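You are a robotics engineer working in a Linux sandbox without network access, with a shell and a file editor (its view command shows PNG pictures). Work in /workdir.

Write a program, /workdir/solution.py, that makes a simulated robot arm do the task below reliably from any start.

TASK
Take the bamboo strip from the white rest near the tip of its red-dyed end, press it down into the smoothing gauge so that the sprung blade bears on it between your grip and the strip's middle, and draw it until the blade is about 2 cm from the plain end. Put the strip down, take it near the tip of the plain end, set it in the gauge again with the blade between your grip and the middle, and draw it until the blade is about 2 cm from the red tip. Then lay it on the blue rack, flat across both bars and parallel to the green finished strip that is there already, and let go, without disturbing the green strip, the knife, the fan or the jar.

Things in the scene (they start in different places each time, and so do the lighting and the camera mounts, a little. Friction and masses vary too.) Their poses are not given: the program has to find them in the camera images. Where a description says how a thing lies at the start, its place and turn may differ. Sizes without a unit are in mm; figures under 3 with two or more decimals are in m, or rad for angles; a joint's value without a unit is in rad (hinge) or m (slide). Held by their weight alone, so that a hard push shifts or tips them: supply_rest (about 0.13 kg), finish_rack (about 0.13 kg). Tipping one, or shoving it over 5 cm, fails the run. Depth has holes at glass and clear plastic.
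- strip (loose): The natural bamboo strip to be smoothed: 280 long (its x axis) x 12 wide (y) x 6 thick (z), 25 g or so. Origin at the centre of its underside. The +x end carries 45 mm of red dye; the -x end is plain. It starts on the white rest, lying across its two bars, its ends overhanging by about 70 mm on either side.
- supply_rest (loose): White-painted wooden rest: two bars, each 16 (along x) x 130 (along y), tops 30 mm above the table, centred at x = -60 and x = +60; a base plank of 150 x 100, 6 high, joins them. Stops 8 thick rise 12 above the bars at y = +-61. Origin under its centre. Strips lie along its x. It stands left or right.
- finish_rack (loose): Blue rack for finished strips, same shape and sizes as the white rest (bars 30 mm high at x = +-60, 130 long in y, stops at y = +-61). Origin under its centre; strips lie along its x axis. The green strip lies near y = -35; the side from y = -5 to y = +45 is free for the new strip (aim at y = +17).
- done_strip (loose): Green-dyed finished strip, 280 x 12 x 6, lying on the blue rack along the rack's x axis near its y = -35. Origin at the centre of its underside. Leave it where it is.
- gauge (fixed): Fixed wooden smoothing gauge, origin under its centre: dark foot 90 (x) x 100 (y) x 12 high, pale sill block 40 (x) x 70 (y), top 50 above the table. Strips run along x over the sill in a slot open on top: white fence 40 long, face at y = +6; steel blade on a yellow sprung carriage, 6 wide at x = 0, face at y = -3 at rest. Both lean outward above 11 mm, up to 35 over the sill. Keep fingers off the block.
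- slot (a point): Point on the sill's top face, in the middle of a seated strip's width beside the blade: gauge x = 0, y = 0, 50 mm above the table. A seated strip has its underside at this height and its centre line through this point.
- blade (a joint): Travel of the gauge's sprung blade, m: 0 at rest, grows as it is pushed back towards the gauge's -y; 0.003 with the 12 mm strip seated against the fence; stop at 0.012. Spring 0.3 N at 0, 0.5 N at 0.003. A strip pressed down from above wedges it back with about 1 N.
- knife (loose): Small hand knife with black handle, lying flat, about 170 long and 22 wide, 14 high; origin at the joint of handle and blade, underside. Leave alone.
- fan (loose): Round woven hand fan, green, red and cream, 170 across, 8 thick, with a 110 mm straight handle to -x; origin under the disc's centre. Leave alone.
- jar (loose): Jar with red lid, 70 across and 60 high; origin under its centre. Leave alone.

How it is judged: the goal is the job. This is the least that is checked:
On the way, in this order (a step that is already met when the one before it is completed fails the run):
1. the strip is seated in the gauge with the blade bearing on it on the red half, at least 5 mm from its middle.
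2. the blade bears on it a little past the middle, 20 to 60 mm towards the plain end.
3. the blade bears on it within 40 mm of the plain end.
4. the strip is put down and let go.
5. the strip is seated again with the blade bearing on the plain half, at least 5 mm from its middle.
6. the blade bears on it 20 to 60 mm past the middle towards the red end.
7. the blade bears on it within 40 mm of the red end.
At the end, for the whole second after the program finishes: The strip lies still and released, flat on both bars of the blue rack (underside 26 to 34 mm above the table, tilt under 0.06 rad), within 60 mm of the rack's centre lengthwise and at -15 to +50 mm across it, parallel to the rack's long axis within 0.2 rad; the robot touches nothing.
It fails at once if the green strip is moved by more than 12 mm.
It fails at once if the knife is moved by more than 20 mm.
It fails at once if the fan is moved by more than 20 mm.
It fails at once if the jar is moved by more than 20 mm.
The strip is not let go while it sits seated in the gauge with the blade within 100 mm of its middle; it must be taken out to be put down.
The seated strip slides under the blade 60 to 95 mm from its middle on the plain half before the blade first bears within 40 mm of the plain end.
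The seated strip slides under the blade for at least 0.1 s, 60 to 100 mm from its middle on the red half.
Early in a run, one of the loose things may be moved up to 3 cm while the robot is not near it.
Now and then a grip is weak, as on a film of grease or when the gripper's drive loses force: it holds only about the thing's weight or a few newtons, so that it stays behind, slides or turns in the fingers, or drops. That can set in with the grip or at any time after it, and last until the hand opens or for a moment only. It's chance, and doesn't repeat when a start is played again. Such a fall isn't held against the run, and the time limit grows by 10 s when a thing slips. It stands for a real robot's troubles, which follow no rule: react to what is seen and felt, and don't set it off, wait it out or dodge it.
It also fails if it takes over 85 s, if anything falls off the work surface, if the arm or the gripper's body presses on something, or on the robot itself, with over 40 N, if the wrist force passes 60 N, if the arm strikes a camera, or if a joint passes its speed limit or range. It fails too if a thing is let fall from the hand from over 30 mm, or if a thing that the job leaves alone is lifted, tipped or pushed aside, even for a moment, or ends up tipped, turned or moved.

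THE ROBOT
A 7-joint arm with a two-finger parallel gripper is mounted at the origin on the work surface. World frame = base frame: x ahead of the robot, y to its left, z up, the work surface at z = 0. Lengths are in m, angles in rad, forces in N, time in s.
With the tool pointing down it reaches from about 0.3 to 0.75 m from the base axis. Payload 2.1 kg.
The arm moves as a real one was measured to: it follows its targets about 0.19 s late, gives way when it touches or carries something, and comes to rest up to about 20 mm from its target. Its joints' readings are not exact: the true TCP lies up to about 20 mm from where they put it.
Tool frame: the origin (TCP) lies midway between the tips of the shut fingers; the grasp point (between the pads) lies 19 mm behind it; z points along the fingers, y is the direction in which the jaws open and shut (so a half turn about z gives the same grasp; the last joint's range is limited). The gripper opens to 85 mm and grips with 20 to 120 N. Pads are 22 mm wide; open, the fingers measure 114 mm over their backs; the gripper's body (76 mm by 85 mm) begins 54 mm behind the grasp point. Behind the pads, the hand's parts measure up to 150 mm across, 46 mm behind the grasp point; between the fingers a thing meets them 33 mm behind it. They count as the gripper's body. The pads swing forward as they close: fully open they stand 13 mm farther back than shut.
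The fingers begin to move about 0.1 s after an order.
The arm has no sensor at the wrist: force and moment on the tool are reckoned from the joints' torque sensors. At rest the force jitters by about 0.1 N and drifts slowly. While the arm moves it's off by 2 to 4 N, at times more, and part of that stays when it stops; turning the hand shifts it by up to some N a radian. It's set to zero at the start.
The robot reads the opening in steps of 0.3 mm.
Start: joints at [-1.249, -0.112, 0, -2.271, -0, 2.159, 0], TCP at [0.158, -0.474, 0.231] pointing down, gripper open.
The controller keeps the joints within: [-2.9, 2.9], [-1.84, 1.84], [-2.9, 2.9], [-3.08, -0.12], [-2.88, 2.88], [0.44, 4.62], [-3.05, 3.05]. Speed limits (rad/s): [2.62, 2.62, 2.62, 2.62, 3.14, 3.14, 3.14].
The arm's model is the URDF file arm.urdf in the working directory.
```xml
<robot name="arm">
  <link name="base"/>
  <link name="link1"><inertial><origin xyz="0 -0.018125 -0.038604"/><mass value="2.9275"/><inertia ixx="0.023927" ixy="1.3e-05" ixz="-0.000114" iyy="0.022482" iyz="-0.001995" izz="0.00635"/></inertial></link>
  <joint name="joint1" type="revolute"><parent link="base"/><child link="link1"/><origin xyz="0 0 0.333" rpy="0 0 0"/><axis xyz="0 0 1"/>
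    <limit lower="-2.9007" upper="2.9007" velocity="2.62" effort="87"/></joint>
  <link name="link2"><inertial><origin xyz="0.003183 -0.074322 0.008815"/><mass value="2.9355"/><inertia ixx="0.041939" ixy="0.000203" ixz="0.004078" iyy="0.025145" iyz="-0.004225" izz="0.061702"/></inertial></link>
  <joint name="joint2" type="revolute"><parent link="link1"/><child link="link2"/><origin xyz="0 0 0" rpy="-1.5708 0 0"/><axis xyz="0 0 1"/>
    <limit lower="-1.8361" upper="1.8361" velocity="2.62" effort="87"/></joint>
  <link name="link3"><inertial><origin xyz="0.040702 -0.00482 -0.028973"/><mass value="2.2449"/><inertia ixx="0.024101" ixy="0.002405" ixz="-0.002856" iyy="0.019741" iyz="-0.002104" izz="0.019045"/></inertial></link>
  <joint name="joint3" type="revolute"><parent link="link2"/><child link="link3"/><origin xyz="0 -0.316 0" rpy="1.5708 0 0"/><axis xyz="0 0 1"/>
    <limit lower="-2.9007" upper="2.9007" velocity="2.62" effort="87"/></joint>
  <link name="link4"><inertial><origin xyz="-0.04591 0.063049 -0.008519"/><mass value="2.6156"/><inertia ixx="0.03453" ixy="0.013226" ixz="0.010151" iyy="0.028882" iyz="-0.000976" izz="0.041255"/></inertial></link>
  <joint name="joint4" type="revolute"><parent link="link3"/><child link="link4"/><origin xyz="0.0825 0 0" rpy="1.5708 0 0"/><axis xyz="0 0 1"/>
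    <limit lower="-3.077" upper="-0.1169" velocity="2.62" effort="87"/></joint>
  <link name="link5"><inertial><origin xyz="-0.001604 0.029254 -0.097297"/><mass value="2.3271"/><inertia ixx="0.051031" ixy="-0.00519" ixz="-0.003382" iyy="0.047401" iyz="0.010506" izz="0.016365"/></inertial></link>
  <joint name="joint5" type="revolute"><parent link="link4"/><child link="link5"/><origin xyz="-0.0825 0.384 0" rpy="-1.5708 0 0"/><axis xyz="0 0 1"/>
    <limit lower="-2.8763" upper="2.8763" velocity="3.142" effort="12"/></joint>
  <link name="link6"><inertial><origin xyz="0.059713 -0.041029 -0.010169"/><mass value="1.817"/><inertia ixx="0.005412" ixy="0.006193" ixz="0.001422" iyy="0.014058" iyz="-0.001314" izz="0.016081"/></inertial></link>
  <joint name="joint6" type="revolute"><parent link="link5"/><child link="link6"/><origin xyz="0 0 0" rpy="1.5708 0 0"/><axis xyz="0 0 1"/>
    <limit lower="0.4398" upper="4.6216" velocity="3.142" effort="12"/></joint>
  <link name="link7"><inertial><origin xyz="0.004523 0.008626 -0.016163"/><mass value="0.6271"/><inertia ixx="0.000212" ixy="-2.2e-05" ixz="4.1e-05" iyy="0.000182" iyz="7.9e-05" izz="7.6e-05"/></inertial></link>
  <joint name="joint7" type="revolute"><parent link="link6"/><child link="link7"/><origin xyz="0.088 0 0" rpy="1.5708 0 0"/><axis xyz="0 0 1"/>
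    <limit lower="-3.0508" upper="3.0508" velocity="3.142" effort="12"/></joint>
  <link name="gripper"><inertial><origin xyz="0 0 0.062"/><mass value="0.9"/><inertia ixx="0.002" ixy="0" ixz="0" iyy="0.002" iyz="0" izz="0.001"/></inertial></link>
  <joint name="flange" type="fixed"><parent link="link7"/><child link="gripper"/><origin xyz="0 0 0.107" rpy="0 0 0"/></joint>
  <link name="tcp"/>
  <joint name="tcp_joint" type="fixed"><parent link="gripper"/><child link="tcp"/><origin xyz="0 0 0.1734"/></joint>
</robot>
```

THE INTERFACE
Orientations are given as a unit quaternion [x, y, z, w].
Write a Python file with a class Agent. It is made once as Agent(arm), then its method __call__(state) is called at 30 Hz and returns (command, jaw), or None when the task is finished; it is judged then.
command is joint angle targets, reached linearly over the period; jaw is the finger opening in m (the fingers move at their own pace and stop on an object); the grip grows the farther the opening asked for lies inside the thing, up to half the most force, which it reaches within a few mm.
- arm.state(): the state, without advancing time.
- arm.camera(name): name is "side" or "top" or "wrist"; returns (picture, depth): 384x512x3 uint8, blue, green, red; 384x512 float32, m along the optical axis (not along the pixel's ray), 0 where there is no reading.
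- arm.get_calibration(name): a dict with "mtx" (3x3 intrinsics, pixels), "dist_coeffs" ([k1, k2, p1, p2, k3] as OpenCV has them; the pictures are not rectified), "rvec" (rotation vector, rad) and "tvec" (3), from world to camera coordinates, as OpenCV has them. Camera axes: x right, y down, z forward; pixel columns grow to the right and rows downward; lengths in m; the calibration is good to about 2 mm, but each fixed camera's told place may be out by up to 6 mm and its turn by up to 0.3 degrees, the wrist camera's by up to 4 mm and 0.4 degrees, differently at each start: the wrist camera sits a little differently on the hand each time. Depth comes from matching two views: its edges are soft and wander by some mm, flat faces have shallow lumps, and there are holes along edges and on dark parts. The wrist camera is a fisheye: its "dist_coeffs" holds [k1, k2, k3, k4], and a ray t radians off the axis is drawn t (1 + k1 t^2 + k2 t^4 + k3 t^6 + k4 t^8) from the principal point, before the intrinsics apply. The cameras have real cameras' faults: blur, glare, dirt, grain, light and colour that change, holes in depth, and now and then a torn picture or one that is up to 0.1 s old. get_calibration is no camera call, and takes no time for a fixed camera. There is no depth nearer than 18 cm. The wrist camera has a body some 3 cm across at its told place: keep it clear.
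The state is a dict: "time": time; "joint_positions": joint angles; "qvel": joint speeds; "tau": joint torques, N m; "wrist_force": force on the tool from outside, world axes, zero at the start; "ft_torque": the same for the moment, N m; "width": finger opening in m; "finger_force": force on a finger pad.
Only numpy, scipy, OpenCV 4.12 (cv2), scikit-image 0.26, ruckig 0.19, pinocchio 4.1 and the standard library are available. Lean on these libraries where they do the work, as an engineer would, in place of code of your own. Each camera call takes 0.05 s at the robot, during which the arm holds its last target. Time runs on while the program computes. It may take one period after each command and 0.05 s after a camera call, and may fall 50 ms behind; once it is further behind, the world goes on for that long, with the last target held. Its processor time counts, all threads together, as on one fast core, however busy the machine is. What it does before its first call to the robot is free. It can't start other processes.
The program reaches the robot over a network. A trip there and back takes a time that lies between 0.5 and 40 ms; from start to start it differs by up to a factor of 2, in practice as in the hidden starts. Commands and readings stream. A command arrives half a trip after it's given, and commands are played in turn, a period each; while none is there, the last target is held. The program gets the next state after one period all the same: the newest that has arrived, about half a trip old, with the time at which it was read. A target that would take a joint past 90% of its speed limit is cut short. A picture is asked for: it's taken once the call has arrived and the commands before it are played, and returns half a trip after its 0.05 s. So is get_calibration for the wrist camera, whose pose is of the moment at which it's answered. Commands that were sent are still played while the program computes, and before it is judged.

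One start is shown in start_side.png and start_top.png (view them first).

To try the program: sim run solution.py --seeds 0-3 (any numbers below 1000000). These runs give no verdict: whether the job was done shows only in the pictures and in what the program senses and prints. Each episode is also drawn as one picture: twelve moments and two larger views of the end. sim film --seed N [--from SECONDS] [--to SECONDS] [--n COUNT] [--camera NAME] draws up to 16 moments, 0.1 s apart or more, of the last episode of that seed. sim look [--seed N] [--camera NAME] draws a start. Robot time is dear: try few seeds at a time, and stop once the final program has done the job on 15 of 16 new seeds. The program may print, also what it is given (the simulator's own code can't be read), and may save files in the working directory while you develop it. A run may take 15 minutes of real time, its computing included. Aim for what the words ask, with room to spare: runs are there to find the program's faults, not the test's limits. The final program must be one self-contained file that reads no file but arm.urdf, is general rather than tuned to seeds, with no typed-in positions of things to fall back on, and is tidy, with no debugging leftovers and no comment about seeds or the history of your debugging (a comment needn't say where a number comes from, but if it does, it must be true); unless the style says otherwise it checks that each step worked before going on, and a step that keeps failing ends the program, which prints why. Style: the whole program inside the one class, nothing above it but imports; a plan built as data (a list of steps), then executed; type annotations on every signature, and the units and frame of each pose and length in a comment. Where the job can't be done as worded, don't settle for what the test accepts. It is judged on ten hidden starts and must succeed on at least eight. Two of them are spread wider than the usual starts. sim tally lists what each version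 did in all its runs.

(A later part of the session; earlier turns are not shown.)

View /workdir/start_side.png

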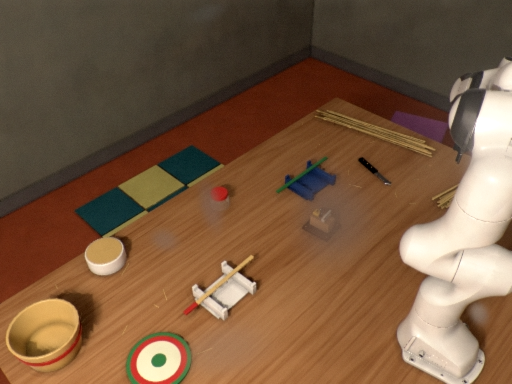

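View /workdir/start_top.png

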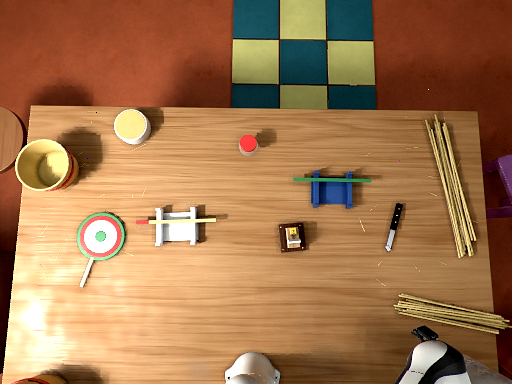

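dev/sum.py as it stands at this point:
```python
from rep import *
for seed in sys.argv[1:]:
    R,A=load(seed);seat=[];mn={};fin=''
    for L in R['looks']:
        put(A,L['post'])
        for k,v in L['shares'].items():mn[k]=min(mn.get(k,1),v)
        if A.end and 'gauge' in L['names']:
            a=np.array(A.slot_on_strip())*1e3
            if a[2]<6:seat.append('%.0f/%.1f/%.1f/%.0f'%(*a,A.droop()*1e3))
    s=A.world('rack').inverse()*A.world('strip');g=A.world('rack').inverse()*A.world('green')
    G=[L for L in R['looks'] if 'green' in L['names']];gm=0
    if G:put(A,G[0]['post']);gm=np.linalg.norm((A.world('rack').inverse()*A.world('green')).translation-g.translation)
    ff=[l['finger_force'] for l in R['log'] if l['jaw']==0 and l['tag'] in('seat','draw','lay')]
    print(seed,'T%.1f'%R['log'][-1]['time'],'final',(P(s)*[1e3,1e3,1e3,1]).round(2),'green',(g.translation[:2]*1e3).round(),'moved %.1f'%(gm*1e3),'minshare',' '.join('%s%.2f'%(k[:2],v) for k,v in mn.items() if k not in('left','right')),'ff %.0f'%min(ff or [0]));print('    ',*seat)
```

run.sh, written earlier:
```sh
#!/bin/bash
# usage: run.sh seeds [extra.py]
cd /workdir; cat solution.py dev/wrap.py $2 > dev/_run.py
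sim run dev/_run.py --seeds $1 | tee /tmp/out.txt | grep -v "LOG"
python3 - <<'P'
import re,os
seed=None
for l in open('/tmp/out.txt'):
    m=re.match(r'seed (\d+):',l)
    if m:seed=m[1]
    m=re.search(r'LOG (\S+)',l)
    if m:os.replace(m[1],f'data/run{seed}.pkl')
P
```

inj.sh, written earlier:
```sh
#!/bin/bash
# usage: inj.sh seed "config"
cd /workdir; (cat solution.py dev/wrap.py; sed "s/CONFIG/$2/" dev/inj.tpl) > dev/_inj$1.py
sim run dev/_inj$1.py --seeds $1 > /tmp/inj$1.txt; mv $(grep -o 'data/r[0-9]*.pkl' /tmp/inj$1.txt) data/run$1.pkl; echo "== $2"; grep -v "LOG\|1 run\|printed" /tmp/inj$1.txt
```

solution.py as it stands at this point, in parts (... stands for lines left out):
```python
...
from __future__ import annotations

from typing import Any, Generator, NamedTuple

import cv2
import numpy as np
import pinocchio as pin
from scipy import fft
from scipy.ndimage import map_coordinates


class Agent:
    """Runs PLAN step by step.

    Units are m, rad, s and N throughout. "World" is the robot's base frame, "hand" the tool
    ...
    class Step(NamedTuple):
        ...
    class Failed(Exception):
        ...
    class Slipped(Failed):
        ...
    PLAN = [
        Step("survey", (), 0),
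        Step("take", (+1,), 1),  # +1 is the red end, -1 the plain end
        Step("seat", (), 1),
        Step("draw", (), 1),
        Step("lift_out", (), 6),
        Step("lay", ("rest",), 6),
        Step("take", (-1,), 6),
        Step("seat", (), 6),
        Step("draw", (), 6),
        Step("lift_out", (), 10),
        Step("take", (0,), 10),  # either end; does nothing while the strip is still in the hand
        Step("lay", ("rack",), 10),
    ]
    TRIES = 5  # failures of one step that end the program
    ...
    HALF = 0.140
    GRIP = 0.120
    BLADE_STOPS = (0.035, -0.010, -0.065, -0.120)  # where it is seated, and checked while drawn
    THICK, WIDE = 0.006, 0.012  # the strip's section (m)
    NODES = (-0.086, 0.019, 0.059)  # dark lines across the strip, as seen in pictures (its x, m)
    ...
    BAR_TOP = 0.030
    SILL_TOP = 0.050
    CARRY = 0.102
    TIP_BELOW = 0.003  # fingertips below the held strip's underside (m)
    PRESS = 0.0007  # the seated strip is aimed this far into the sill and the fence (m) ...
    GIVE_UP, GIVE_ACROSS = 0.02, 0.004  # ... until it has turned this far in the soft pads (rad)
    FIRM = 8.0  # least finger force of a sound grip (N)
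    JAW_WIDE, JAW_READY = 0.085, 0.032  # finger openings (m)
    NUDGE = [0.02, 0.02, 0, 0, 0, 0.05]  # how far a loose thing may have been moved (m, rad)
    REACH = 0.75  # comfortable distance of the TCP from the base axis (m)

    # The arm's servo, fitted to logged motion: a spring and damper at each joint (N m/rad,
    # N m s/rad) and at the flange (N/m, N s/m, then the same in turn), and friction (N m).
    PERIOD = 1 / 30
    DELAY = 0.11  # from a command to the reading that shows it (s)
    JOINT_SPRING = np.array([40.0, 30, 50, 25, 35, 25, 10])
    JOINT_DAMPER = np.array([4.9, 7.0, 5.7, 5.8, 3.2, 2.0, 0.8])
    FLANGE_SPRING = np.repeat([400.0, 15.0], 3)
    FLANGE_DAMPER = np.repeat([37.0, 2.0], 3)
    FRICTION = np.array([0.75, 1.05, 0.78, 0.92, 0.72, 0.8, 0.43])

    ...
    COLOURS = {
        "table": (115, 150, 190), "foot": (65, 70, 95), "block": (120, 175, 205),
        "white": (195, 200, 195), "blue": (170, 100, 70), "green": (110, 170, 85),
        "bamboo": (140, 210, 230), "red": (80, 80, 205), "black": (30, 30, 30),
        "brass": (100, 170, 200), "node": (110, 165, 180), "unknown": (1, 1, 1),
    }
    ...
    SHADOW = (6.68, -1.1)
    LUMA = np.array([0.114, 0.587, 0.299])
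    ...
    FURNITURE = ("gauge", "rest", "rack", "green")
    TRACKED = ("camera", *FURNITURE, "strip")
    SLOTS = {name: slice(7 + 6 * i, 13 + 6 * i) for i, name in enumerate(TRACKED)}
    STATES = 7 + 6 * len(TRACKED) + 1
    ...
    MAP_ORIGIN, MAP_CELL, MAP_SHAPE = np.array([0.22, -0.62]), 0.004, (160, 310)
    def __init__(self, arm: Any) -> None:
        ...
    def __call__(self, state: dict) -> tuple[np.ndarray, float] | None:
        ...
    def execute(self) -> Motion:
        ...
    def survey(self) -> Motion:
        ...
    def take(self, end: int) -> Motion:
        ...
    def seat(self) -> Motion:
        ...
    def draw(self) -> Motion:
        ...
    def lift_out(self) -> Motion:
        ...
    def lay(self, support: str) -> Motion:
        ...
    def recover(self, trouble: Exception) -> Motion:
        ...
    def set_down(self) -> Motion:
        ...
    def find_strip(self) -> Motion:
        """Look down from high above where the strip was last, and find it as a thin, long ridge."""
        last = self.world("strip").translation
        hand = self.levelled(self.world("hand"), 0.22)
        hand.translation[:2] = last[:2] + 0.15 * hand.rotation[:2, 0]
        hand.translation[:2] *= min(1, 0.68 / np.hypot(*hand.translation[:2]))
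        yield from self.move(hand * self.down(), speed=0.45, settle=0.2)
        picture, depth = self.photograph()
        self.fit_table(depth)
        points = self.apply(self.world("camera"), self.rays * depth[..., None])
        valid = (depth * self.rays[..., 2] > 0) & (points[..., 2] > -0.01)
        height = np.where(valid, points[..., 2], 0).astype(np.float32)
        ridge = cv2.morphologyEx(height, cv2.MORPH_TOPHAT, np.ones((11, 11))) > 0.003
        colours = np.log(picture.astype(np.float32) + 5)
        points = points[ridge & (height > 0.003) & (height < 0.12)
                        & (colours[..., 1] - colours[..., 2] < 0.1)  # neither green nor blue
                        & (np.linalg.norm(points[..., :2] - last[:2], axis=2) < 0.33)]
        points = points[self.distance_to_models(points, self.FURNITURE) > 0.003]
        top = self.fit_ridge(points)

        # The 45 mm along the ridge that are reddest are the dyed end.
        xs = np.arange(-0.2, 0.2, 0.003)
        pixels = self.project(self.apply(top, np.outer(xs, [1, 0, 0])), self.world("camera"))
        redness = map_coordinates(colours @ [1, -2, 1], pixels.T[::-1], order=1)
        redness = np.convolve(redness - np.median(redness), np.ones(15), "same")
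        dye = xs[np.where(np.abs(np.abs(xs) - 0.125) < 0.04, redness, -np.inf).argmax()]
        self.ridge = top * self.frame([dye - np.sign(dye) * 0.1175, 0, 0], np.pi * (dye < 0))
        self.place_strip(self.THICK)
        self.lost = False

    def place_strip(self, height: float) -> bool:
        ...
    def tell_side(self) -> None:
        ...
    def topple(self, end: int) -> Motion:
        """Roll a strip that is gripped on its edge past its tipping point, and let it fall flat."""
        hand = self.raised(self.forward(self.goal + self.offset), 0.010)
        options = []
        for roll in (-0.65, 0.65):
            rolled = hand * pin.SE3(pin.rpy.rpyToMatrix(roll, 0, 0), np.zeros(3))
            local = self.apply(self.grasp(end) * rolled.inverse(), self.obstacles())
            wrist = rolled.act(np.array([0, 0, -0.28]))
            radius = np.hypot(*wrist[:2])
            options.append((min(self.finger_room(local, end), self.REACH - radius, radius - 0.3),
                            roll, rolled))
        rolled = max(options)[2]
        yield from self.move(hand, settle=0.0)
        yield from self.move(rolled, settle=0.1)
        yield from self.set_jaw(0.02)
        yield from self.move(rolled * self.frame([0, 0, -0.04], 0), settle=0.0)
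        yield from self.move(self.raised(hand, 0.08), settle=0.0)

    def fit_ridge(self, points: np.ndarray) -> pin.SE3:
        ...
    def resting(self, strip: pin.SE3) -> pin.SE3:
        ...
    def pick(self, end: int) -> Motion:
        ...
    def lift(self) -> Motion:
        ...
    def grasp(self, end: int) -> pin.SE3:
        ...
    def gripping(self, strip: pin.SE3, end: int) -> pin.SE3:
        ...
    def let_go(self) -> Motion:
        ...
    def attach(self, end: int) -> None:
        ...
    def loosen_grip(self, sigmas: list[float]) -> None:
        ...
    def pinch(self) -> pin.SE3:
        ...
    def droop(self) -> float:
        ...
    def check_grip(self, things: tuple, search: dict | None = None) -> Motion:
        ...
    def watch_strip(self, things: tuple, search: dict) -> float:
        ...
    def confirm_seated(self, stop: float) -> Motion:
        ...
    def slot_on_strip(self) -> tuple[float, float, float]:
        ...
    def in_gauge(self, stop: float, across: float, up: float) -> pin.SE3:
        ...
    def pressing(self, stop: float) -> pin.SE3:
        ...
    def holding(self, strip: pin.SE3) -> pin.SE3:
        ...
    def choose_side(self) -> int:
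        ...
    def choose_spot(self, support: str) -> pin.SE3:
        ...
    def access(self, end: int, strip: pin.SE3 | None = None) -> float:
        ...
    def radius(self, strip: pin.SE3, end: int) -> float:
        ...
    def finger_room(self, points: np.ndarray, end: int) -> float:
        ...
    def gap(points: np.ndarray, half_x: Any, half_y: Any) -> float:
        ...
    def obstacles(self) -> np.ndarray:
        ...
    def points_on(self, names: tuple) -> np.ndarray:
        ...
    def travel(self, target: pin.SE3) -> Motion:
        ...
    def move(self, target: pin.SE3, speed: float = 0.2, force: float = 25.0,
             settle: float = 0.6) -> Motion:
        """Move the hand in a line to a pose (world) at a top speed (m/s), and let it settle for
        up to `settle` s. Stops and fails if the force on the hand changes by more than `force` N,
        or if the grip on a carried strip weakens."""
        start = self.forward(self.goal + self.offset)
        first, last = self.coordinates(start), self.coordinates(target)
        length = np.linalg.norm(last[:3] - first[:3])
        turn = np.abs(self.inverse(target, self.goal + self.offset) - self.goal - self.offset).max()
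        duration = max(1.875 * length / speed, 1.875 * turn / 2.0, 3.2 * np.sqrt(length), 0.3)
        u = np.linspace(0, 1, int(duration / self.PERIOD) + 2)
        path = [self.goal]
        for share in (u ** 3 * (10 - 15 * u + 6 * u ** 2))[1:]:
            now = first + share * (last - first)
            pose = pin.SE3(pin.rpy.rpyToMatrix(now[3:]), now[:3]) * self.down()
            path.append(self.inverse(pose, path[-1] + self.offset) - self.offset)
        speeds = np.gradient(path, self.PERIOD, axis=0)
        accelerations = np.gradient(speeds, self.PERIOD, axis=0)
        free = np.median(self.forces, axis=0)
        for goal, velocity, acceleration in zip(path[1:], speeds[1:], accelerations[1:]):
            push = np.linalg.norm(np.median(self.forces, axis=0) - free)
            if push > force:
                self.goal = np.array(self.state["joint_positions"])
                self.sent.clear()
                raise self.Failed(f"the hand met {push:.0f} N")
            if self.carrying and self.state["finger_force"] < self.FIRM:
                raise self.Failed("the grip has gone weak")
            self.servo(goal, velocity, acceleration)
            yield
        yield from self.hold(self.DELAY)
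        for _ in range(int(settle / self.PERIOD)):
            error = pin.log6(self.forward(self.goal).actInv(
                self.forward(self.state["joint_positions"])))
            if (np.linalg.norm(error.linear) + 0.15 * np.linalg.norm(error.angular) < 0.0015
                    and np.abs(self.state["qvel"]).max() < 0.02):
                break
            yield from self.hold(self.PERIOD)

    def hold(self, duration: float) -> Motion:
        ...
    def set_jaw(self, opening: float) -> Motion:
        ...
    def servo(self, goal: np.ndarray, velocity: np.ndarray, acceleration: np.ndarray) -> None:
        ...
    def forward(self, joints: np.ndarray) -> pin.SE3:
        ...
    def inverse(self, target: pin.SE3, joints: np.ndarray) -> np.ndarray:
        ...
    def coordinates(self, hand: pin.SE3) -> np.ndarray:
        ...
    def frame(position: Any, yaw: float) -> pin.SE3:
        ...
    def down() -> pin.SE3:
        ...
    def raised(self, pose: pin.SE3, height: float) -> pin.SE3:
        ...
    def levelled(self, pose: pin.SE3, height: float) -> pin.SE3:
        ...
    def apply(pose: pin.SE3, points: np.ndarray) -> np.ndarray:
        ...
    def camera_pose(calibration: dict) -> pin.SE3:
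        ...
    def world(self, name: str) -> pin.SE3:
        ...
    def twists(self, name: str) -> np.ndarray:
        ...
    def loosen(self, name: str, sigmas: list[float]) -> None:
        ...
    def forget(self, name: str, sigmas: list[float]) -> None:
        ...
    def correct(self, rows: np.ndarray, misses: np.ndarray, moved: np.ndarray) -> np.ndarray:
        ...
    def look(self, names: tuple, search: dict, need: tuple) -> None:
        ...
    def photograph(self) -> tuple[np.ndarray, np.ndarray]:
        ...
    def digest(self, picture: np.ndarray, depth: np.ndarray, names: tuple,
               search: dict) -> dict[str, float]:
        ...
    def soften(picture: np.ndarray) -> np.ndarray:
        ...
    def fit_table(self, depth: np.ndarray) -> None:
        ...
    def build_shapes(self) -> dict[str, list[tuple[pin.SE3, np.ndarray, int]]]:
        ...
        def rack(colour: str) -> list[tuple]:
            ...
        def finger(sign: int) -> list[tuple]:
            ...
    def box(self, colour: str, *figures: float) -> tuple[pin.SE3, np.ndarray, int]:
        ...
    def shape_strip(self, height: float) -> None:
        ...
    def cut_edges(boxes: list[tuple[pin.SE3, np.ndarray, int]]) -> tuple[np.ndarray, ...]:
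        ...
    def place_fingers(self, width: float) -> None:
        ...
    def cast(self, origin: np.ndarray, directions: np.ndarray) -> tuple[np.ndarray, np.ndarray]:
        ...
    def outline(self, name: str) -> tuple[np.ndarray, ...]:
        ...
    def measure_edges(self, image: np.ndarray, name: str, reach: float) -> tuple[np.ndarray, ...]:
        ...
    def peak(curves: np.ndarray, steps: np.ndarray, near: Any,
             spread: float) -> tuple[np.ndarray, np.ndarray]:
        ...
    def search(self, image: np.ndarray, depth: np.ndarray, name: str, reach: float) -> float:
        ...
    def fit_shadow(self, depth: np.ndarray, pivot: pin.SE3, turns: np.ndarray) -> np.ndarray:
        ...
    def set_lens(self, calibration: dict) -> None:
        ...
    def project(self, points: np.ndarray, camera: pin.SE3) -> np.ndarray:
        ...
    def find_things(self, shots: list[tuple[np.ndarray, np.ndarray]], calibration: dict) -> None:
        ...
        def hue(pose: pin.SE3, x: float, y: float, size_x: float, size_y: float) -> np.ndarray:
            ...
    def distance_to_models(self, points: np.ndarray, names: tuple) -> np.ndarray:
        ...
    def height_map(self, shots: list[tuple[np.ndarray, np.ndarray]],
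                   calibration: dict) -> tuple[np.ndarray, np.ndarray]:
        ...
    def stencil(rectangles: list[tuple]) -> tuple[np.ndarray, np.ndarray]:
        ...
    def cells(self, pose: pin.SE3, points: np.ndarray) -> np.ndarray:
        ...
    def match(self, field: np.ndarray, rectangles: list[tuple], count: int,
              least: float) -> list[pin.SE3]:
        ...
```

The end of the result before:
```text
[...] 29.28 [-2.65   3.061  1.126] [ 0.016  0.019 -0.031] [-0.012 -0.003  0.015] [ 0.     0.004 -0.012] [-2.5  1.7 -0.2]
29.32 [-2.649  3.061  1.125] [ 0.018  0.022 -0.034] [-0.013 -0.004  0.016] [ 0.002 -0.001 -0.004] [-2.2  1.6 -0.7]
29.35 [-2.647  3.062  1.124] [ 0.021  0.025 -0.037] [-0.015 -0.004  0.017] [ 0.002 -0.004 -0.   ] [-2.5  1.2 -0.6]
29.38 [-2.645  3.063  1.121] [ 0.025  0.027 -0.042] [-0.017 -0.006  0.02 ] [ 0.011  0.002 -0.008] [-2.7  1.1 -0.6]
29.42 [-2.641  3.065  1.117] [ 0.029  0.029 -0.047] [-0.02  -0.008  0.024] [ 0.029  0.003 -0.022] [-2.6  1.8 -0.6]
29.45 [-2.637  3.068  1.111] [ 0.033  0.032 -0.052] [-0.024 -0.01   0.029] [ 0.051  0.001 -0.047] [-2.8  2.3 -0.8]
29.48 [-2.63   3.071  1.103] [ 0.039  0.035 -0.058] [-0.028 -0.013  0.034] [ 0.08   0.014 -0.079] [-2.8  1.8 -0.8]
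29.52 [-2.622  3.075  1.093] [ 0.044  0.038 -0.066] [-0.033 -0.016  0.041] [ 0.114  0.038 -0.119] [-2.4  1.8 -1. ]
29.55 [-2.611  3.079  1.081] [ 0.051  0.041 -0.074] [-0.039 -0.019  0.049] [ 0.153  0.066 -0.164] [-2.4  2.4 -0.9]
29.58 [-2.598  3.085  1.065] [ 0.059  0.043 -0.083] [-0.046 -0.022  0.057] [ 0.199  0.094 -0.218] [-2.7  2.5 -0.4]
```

```bash
cd /workdir && python3 - <<'E'
exec(open('dev/ed.py').read())
between('''        turn = np.abs(self.inverse(target''','''        speeds = np.gradient''','''        u = np.linspace(0, 1, 25)
        path = [self.goal]
        for share in (u ** 3 * (10 - 15 * u + 6 * u ** 2))[1:]:
            now = first + share * (last - first)
            pose = pin.SE3(pin.rpy.rpyToMatrix(now[3:]), now[:3]) * self.down()
            path.append(self.inverse(pose, path[-1] + self.offset) - self.offset)
        spline = CubicSpline(u, path, bc_type="clamped")
        duration = max(1.875 * length / speed, 3.2 * np.sqrt(length), 0.3,
                       np.abs(spline(np.linspace(0, 1, 100), 1)).max() / self.JOINT_SPEED)
        path = spline(np.linspace(0, 1, int(duration / self.PERIOD) + 2))
''')
rep("from scipy.ndimage import","from scipy.interpolate import CubicSpline\nfrom scipy.ndimage import")
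rep('''    DELAY = 0.11''','''    JOINT_SPEED = 2.0  # the most that is asked for (rad/s)
    DELAY = 0.11''')
between('''            wrist = rolled.act(''','''        rolled = max(options)''','''            try:
                joints = self.inverse(rolled, self.goal + self.offset)
            except self.Failed:
                continue
            swing = np.abs(joints - self.goal).max()  # large if the wrist would have to flip
            options.append((min(self.finger_room(local, end), 0.01) - 0.02 * swing, roll, rolled))
        if not options:
            raise self.Failed("the strip stands on its edge, and the arm cannot roll it over there")
''')
save()
E
python3 - <<'E'
import sys;sys.path.insert(0,'/workdir');import os;os.chdir('/workdir')
from solution import *
A=Agent(None);np.set_printoptions(precision=2,suppress=True)
q0=np.array([0,.3,0,-2,0,2.3,0.])
for r in(.35,.45,.55,.65,.72):
  for yaw in(1.57,1.1):
    H=A.frame([r,0,.04],yaw)*A.down();q=A.inverse(H,q0);o=''
    for roll in(-.65,.65):
        try:j=A.inverse(H*pin.SE3(pin.rpy.rpyToMatrix(roll,0,0),np.zeros(3)),q);o+=' | %.2f %s'%(abs(j-q).max(),j)
        except A.Failed:o+=' | fail'
    print(r,yaw,q[5].round(2),o)
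E
```

```text
0.35 1.57 2.8  | 1.43 [ 0.    0.4   0.   -3.18  0.    4.23 -1.57] | 0.85 [-0.    0.34 -0.   -2.27  0.    1.95 -1.57]
0.35 1.1 2.8  | 1.17 [ 0.57  0.33  0.   -3.1   0.78  3.97 -1.23] | 0.81 [-0.14  0.31  0.   -2.31  0.22  1.99 -1.39]
0.45 1.57 2.71  | 1.23 [ 0.    0.35  0.   -2.94  0.    3.94 -1.57] | 0.92 [-0.    0.56  0.   -1.88  0.    1.79 -1.57]
0.45 1.1 2.71  | 2.18 [ 0.03  0.11  0.   -2.66 -2.18  2.78  1.06] | 0.87 [-0.12  0.53  0.   -1.94  0.22  1.84 -1.35]
0.55 1.57 2.58  | 1.15 [ 0.    0.42  0.   -2.66  0.    3.73 -1.57] | 1.02 [-0.    0.85  0.   -1.36  0.    1.56 -1.57]
0.55 1.1 2.58  | 2.00 [ 0.    0.3  -0.   -2.38 -2.    2.83  0.84] | 0.94 [-0.11  0.8   0.   -1.45  0.22  1.64 -1.29]
0.65 1.57 2.41  | 1.13 [ 0.    0.54 -0.   -2.34  0.    3.54 -1.57] | fail
0.65 1.1 2.41  | 1.72 [-0.01  0.49 -0.   -2.09 -1.72  2.87  0.53] | fail
0.72 1.57 2.25  | 1.15 [ 0.    0.65 -0.   -2.1   0.    3.4  -1.57] | fail
0.72 1.1 2.25  | 1.46 [-0.01  0.63 -0.   -1.88 -1.46  2.87  0.26] | fail
```

```bash
cd /workdir && (dev/run.sh 55 dev/edge.py > /tmp/a1 & dev/inj.sh 24 "'grease','draw',1,1.5" >/tmp/a3 & dev/inj.sh 0 "'blip','seat',2,0.5" > /tmp/a4 & dev/inj.sh 37 "'grease','lay',2,0.7" > /tmp/a2 & wait); cat /tmp/a[1-4]; sim tally | tail -5; python3 dev/sum.py 55 24 0 37
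```

```text
seed 55: stopped at 85.00 s: out of time (85.0 s, 1.25 s of it while the program computed)
  peaks (forces smoothed over 0.04 s; joint_speed as a share of its limit): {'wrist_N': 9.36, 'joint_speed': 0.67}
  printed:
    32.8 s: step 2 (seat) failed: test: stood on edge
    44.1 s: step 1 (take) failed: the strip stood on its edge, and has been tipped over
    51.1 s: step 1 (take) failed: the grip has gone weak
seed 55 drawn, picture: /workdir/pics/film_91_55.png
1 run
== 'grease','lay',2,0.7
seed 37: ran (65.86 s, 2.6 s of it while the program computed)
  peaks (forces smoothed over 0.04 s; joint_speed as a share of its limit): {'wrist_N': 13.02, 'joint_speed': 0.63}
    INJECT grease 44.1
    45.5 s: step 11 (lay) failed: the rack is not seen where it should be
    46.7 s: step 10 (take) failed: the strip has slipped: it droops 0.39 rad and its tip is 21 mm past the middle of the pads
    58.7 s: step 11 (lay) failed: the rack is not seen where it should be
    60.5 s: step 11 (lay) failed: the rack is not seen where it should be
    62.3 s: step 11 (lay) failed: the rack is not seen where it should be
    64.0 s: step 11 (lay) failed: the rack is not seen where it should be
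    Giving up: this step keeps failing.
seed 37 drawn, picture: /workdir/pics/film_89_37.png
== 'grease','draw',1,1.5
seed 24: ran (47.61 s, 0.8 s of it while the program computed)
  peaks (forces smoothed over 0.04 s; joint_speed as a share of its limit): {'wrist_N': 9.63, 'joint_speed': 0.63}
    INJECT grease 12.7
    18.0 s: step 4 (lift_out) failed: the strip has slipped: it droops 0.37 rad and its tip is 19 mm past the middle of the pads
    46.2 s: the strip is smoothed and lies on the rack
seed 24 drawn, picture: /workdir/pics/film_92_24.png
== 'blip','seat',2,0.5
seed 0: ran (79.38 s, 1.68 s of it while the program computed)
  peaks (forces smoothed over 0.04 s; joint_speed as a share of its limit): {'wrist_N': 4.35, 'joint_speed': 0.64}
    INJECT blip 31.4
    31.7 s: step 7 (seat) failed: the grip has gone weak
    32.6 s: step 6 (take) failed: the strip has slipped: it droops 0.40 rad and its tip is 20 mm past the middle of the pads
    41.6 s: step 6 (take) failed: the strip is not seen where it should be
    77.9 s: the strip is smoothed and lies on the rack
seed 0 drawn, picture: /workdir/pics/film_90_0.png
version 27, dev/_inj24.py: 1 runs, on seeds 24; peak wrist force 10 N, highest fall 1 mm, largest shift of a thing to be left alone 0 mm
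version 28, dev/_inj37.py: 1 runs, on seeds 37; peak wrist force 13 N, highest fall 0 mm, largest shift of a thing to be left alone 54 mm
version 29, dev/_run.py: 1 runs, on seeds 55; peak wrist force 9 N, highest fall 0 mm, largest shift of a thing to be left alone 0 mm
version 30, dev/_inj0.py: 1 runs, on seeds 0; peak wrist force 4 N, highest fall 0 mm, largest shift of a thing to be left alone 0 mm
The program as it stands hasn't run.
55 T84.5 final [136.91 177.37 101.94  -0.13] green [ -4. -32.] moved 0.0 minshare re0.84 st0.88 ga0.87 ff 60
     35/-0.2/1.5/-19 -10/-0.2/1.0/-17 -66/0.1/1.3/-20 -120/0.1/1.1/-21
24 T46.2 final [-2.02 16.74 29.89  0.  ] green [ -2. -37.] moved 0.3 minshare re0.94 st0.79 ga0.81 ra0.83 gr0.77 ff 59
     35/-0.2/1.3/-20 -9/-0.2/1.1/-16 -66/-0.1/1.4/-30 -120/0.2/1.6/-32 34/-0.0/-0.6/10 -8/-0.2/-0.3/6 -65/-0.1/-0.9/6 -121/-0.0/1.0/-6
0 T77.9 final [ 9.06 22.71 30.12  0.  ] green [  0. -36.] moved 1.6 minshare re0.85 st0.34 ga0.86 ra0.75 gr0.83 ff 0
     35/-0.1/1.0/-19 -10/0.1/0.4/-12 -66/-0.1/0.3/-20 -120/-0.2/0.2/-19 35/0.1/-0.6/8 -10/0.0/0.8/-7 -65/0.2/-0.0/-11 -121/-0.2/-0.8/-7
37 T64.0 final [-33.63  51.19 101.72   0.1 ] green [10. 14.] moved 73.1 minshare re0.90 st0.77 ga0.86 ra0.24 gr0.15 ff 58
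     35/-0.3/-0.3/3 -10/-0.3/-0.2/1 -65/-0.2/1.2/-11 -120/-0.1/0.9/-17 35/-0.5/0.8/-9 -9/0.0/1.0/-18 -65/-0.4/1.1/-26 -120/0.1/0.7/-26
```

```bash
cd /workdir && python3 dev/rep.py 0 | cut -c1-150 | sed -n 19,60p; python3 dev/rep.py 0 | tail -1;  python3 dev/rep.py 55 | cut -c1-150 | sed -n 5,14p;python3 dev/rep.py 55 | tail -1
```

```text
18  30.9 take     cpu0.08 st0.81 | err 0.9 1.1 | tip 19.9 y -0.0 z -3.9 droop -0.001 yaw 0.000
19  32.6 recover  cpu0.09 st0.78 | err 4.2 1.7 | tip 19.5 y 0.1 z -3.9 droop 0.390 yaw -0.001
20  40.3 take     cpu0.36 re0.92 st0.57 le0.50 ri0.83 | err 0.8 3.4 | cam [-0.4  2.7  2.7] strip [  539.4   -97.     25.8 -1587.8]
21  41.6 take     cpu0.04 re0.86 st0.39 le0.83 ri0.83 | err 1.1 1.1 | cam [-0.3  2.7  2.8] strip [  539.2   -97.6    25.1 -1589.4]
22  41.6 take     cpu0.04 re0.88 st0.34 le0.83 ri0.83 | err 1.0 1.0 | cam [-0.3  2.7  2.9] strip [  539.2   -97.4    25.2 -1589.6]
23  41.6 take     cpu0.04 re0.88 st0.36 le0.83 ri0.83 | err 1.0 1.0 | cam [-0.3  2.7  2.8] strip [  539.2   -97.4    25.3 -1590. ]
24  46.1 take     cpu0.38 re1.00 st0.78 le0.67 ri0.83 | err 0.5 3.2 | cam [-0.4  2.7  2.8] strip [ 533.3  -97.6   33.  1516. ]
25  47.4 take     cpu0.04 re0.98 st0.78 le0.83 ri0.83 | err 0.9 1.5 | cam [-0.3  2.7  2.8] strip [ 533.4  -97.5   33.  1516.9]
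26  48.3 take     cpu0.05 re0.98 st0.85 le0.83 ri0.83 | err 1.2 0.9 | cam [-0.2  2.7  2.8] strip [ 533.4  -97.2   32.9 1517.1]
27  49.9 take     cpu0.10 st0.88 | err 0.7 1.9 | tip 19.9 y -0.0 z -3.6 droop 0.006 yaw -0.001
28  51.2 lay      cpu0.28 re0.92 st0.95 | err 1.3 1.4 | tip 19.7 y 0.0 z -3.6 droop 0.006 yaw -0.001
29  52.4 lay      cpu0.11 re0.91 st0.97 | err 0.5 1.1 | tip 20.3 y 0.0 z -3.3 droop 0.002 yaw -0.000
30  54.9 lay      cpu0.10 re0.95 st1.00 | err 0.6 2.7 | cam [-0.2  2.7  2.8] strip [ 578.7 -132.8   30.  1616.8]
31  57.6 lay      cpu0.41 re0.88 st0.82 le0.83 ri0.83 | err 0.6 3.1 | cam [-0.3  2.7  2.8] strip [ 578.5 -136.    30.1 1617.5]
32  58.9 lay      cpu0.04 re0.88 st0.79 le0.83 ri0.83 | err 1.0 3.0 | cam [-0.3  2.7  2.8] strip [ 578.4 -136.2   30.1 1616.4]
33  60.3 lay      cpu0.04 re0.94 st0.71 le0.83 ri0.83 | err 1.4 1.8 | cam [-0.3  2.7  2.8] strip [ 578.3 -136.1   30.  1618.4]
34  61.8 lay      cpu0.09 st0.82 | err 0.8 1.6 | tip 20.4 y -0.1 z -4.1 droop 0.000 yaw -0.004
35  64.1 seat     cpu0.17 ga1.00 st0.86 | err 1.7 3.4 | tip 20.5 y 0.0 z -4.2 droop 0.008 yaw 0.000 | slot [35.6 -0.7 52.8]
36  65.1 seat     cpu0.10 ga0.93 st0.89 | err 0.7 0.3 | tip 20.5 y 0.1 z -4.2 droop 0.008 yaw -0.000 | slot [35.2  0.4 21.3]
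37  66.1 seat     cpu0.11 ga1.00 st0.93 | err 1.0 3.2 | tip 20.4 y 0.1 z -4.2 droop 0.008 yaw -0.006 | slot [35.3  0.1 -0.6]
38  67.5 draw     cpu0.10 ga0.88 st0.90 | err 0.5 1.2 | tip 20.3 y 0.1 z -4.2 droop -0.007 yaw -0.005 | slot [-10.3   0.    0.8]
39  69.2 draw     cpu0.10 ga0.86 st0.95 | err 0.4 1.1 | tip 19.8 y 0.1 z -4.1 droop -0.011 yaw -0.006 | slot [-64.8   0.2  -0. ]
40  70.9 draw     cpu0.10 ga0.92 st0.93 | err 1.2 1.9 | tip 19.9 y 0.0 z -4.0 droop -0.007 yaw -0.000 | slot [-120.5   -0.2   -0.8]
41  72.3 lift_out cpu0.09 st0.89 | err 1.5 3.9 | tip 20.0 y 0.1 z -4.0 droop 0.010 yaw 0.001
42  74.2 lay      cpu0.38 ra0.75 gr0.87 st0.97 | err 1.1 1.4 | tip 19.9 y 0.1 z -4.1 droop 0.010 yaw 0.001
43  75.4 lay      cpu0.11 ra0.82 gr0.83 st0.97 | err 0.8 1.3 | tip 19.9 y 0.2 z -4.1 droop 0.010 yaw 0.002
44  77.9 lay      cpu0.11 ra0.88 gr0.91 st1.00 | err 1.0 1.7 | cam [-0.2  2.7  2.8] strip [ 585.1  226.2   30.  1387.7]
[(0.6, 'take'), (7.7, 'seat'), (11.8, 'draw'), (16.5, 'lift_out'), (17.9, 'lay'), (23.7, 'take'), (30.9, 'seat'), (31.7, 'recover'), (32.6, 'recover')
[(0.6, 'take'), (7.7, 'seat'), (11.8, 'draw'), (16.5, 'lift_out'), (17.9, 'lay'), (23.7, 'take'), (30.9, 'seat'), (31.7, 'recover'), (32.6, 'recover'), (33.0, 'set_down'), (36.4, 'take'), (36.4, 'find_strip'), (37.6, 'FIND'), (41.6, 'recover'), (43.7, 'take'), (43.7, 'find_strip'), (44.8, 'FIND'), (49.9, 'lay'), (61.8, 'seat'), (66.1, 'draw'), (70.9, 'lift_out'), (72.3, 'take'), (72.3, 'lay')]
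 4   9.1 take     cpu0.10 st0.96 | err 0.9 2.8 | tip 19.6 y 0.3 z -4.0 droop 0.003 yaw -0.001
 5  37.0 take     cpu0.40 re0.90 st0.93 le1.00 ri0.83 | err 1.4 2.1 | cam [ 1.5 -0.4  4.5] strip [ 521.6  175.6   30.3 2017.3]
 6  38.4 take     cpu0.04 re0.84 st0.93 le1.00 ri0.67 | err 0.9 3.7 | cam [ 1.3 -0.5  4.3] strip [ 521.5  175.1   30.3 2012.2]
 7  39.7 take     cpu0.04 re0.97 st0.94 le1.00 ri0.50 | err 1.3 1.4 | cam [ 1.2 -0.5  4.3] strip [ 521.4  175.1   30.3 2011.9]
 8  47.8 take     cpu0.40 re0.92 st0.96 le1.00 ri0.50 | err 0.7 3.4 | cam [ 1.2 -0.4  4.3] strip [ 528.4  177.9   30.5 2056.5]
 9  49.1 take     cpu0.04 re0.91 st0.98 le1.00 ri0.50 | err 0.8 4.5 | cam [ 1.2 -0.5  4.2] strip [ 528.5  177.7   30.5 2055.2]
10  50.5 take     cpu0.04 re0.97 st1.00 le1.00 ri0.50 | err 1.2 1.6 | cam [ 1.1 -0.5  4.2] strip [ 528.4  177.7   30.5 2055.3]
11  55.6 take     cpu0.40 re0.94 st0.96 le1.00 ri0.50 | err 0.6 2.9 | cam [ 1.2 -0.4  4.2] strip [ 529.   178.2   30.6 2064.1]
12  56.9 take     cpu0.04 re0.89 st0.96 le1.00 ri0.50 | err 0.9 2.2 | cam [ 1.1 -0.4  4.1] strip [ 529.3  178.2   30.6 2061.4]
13  58.1 take     cpu0.04 re0.94 st1.00 le1.00 ri0.50 | err 1.1 2.8 | cam [ 1.1 -0.4  4.1] strip [ 529.2  178.2   30.6 2061.6]
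[(0.4, 'take'), (9.1, 'seat'), (32.8, 'recover'), (34.2, 'take'), (34.2, 'find_strip'), (35.5, 'FIND'), (44.1, 'recover'), (45.5, 'take'), (45.5, 'find_strip'), (46.6, 'FIND'), (51.1, 'recover'), (51.4, 'set_down'), (53.3, 'take'), (53.3, 'find_strip'), (54.4, 'FIND'), (59.6, 'seat'), (63.6, 'draw'), (68.3, 'lift_out'), (69.7, 'lay'), (75.0, 'take'), (81.7, 'seat')]
```

```bash
cd /workdir && cat dev/d2.py; python3 - <<'E'
exec(open('dev/ed.py').read())
rep('''        last = self.world("strip").translation
''','''        last, heading = self.world("strip").translation, self.world("strip").rotation[:, 0]
''')
rep('''        # The 45 mm along the ridge that are reddest are the dyed end.
''','''        # The dyed end is the reddest 45 mm near an end of the ridge. Where glare hides the dye,
        # the strip is taken to point as it did before.
''')
between('''        dye = xs[np.where''','''        self.ridge = top * self.frame''','''        likely = 3 * np.sign(xs) * (heading @ top.rotation[:, 0]) - ((abs(xs) - 0.1175) / 0.02) ** 2
        dye = xs[np.argmax(redness + likely)]
''')
save()
E
python3 dev/d2.py 0 21 23 55 50 151 124 35 47 37
```

```text
from rep import *
for seed in sys.argv[1:]:
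  R,A=load(seed)
  for t,n,a in R['ev']:
    if n=='FIND':
        (pic,d),st=a;put(A,st);A.photograph=lambda:(pic,d);A.move=lambda *a,**k:iter(())
        try:list(A.find_strip())
        except A.Failed as e:print(e);continue
        o=P(A.ridge);L=[k for k in R['looks'] if k['t']>t][0];r=A.ridge;put(A,L['pre']);A.photograph=lambda:(L['pic'],L['depth'].astype(np.float32))
        f=A.search;sc=[]
        def g(*a):sc.append(f(*a));return sc[-1]
        A.search=g;A.tell_side();A.search=f
        sh=A.digest(L['pic'],L['depth'].astype(np.float32),('strip',),{'strip':.042})
        print(seed,'%.1f'%t,'ridge',o,'scores',np.round(sc),'h',A.shapes['strip'][0][1][2]*2,P(A.world('strip')),'%.2f'%sh['strip'],'was',P(L['post'][0]['strip']))
0 37.6 ridge [ 0.533 -0.087  0.037  1.512] scores [44. 41.] h 0.006 [ 0.534 -0.098  0.033  1.52 ] 0.88 was [ 0.539 -0.097  0.026 -1.588]
0 44.8 ridge [ 0.534 -0.093  0.038 -1.635] scores [44. 34.] h 0.006 [ 0.533 -0.098  0.033 -1.626] 0.65 was [ 0.533 -0.098  0.033  1.516]
21 11.7 ridge [0.634 0.138 0.036 1.149] scores [74. 70.] h 0.006 [0.634 0.138 0.03  1.146] 0.82 was [0.634 0.138 0.03  1.149]
21 24.2 ridge [0.545 0.09  0.006 1.235] scores [89. 73.] h 0.006 [ 0.545  0.092 -0.     1.236] 0.91 was [ 0.545  0.092 -0.     1.239]
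23 33.9 ridge [ 0.678 -0.186  0.035  1.506] scores [43. 41.] h 0.006 [ 0.68  -0.186  0.03   1.522] 0.61 was [ 0.68  -0.186  0.03   1.522]
23 45.1 ridge [ 0.638 -0.078  0.029  1.473] scores [47. 49.] h 0.006 [ 0.639 -0.08   0.024  1.488] 0.68 was [ 0.639 -0.081  0.024  1.489]
55 35.5 ridge [0.522 0.175 0.041 2.01 ] scores [51. 57.] h 0.012 [0.522 0.176 0.03  2.016] 0.93 was [0.522 0.176 0.03  2.017]
55 46.6 ridge [0.529 0.177 0.036 2.054] scores [66. 61.] h 0.006 [0.529 0.178 0.031 2.056] 0.96 was [0.528 0.178 0.03  2.057]
55 54.4 ridge [0.529 0.18  0.035 2.048] scores [73. 65.] h 0.006 [0.529 0.178 0.031 2.063] 0.96 was [0.529 0.178 0.031 2.064]
50 25.6 ridge [ 0.513 -0.025  0.022  1.987] scores [81. 69.] h 0.006 [ 0.515 -0.033  0.018  1.969] 0.81 was [ 0.515 -0.033  0.018  1.969]
151 16.8 ridge [0.57  0.04  0.036 1.481] scores [79. 65.] h 0.006 [0.57  0.039 0.029 1.467] 0.94 was [0.571 0.039 0.029 1.468]
124 24.0 ridge [0.422 0.265 0.006 1.595] scores [57. 45.] h 0.006 [0.424 0.268 0.    1.585] 0.93 was [0.424 0.268 0.    1.586]
124 60.4 ridge [ 0.423 -0.105  0.006  1.585] scores [54. 42.] h 0.006 [ 0.424 -0.075  0.     1.607] 1.00 was [ 0.424 -0.075 -0.     1.607]
124 83.0 ridge [ 0.425 -0.158  0.006  1.575] scores [61. 47.] h 0.006 [ 0.425 -0.159  0.     1.591] 0.94 was [ 0.425 -0.159  0.     1.591]
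35 10.4 ridge [0.528 0.046 0.035 1.416] scores [80. 72.] h 0.006 [0.528 0.044 0.03  1.43 ] 0.89 was [0.528 0.044 0.03  1.43 ]
35 56.6 ridge [ 0.474 -0.302  0.007  1.816] scores [77. 66.] h 0.006 [ 0.475 -0.303 -0.     1.799] 0.87 was [ 0.475 -0.303 -0.     1.799]
47 10.1 ridge [ 0.599 -0.141  0.035  1.832] scores [67. 63.] h 0.006 [ 0.597 -0.141  0.03   1.84 ] 0.86 was [ 0.598 -0.141  0.03   1.843]
37 50.9 ridge [0.651 0.221 0.036 1.64 ] scores [59. 48.] h 0.006 [0.649 0.223 0.031 1.65 ] 0.90 was [0.649 0.223 0.031 1.648]
```

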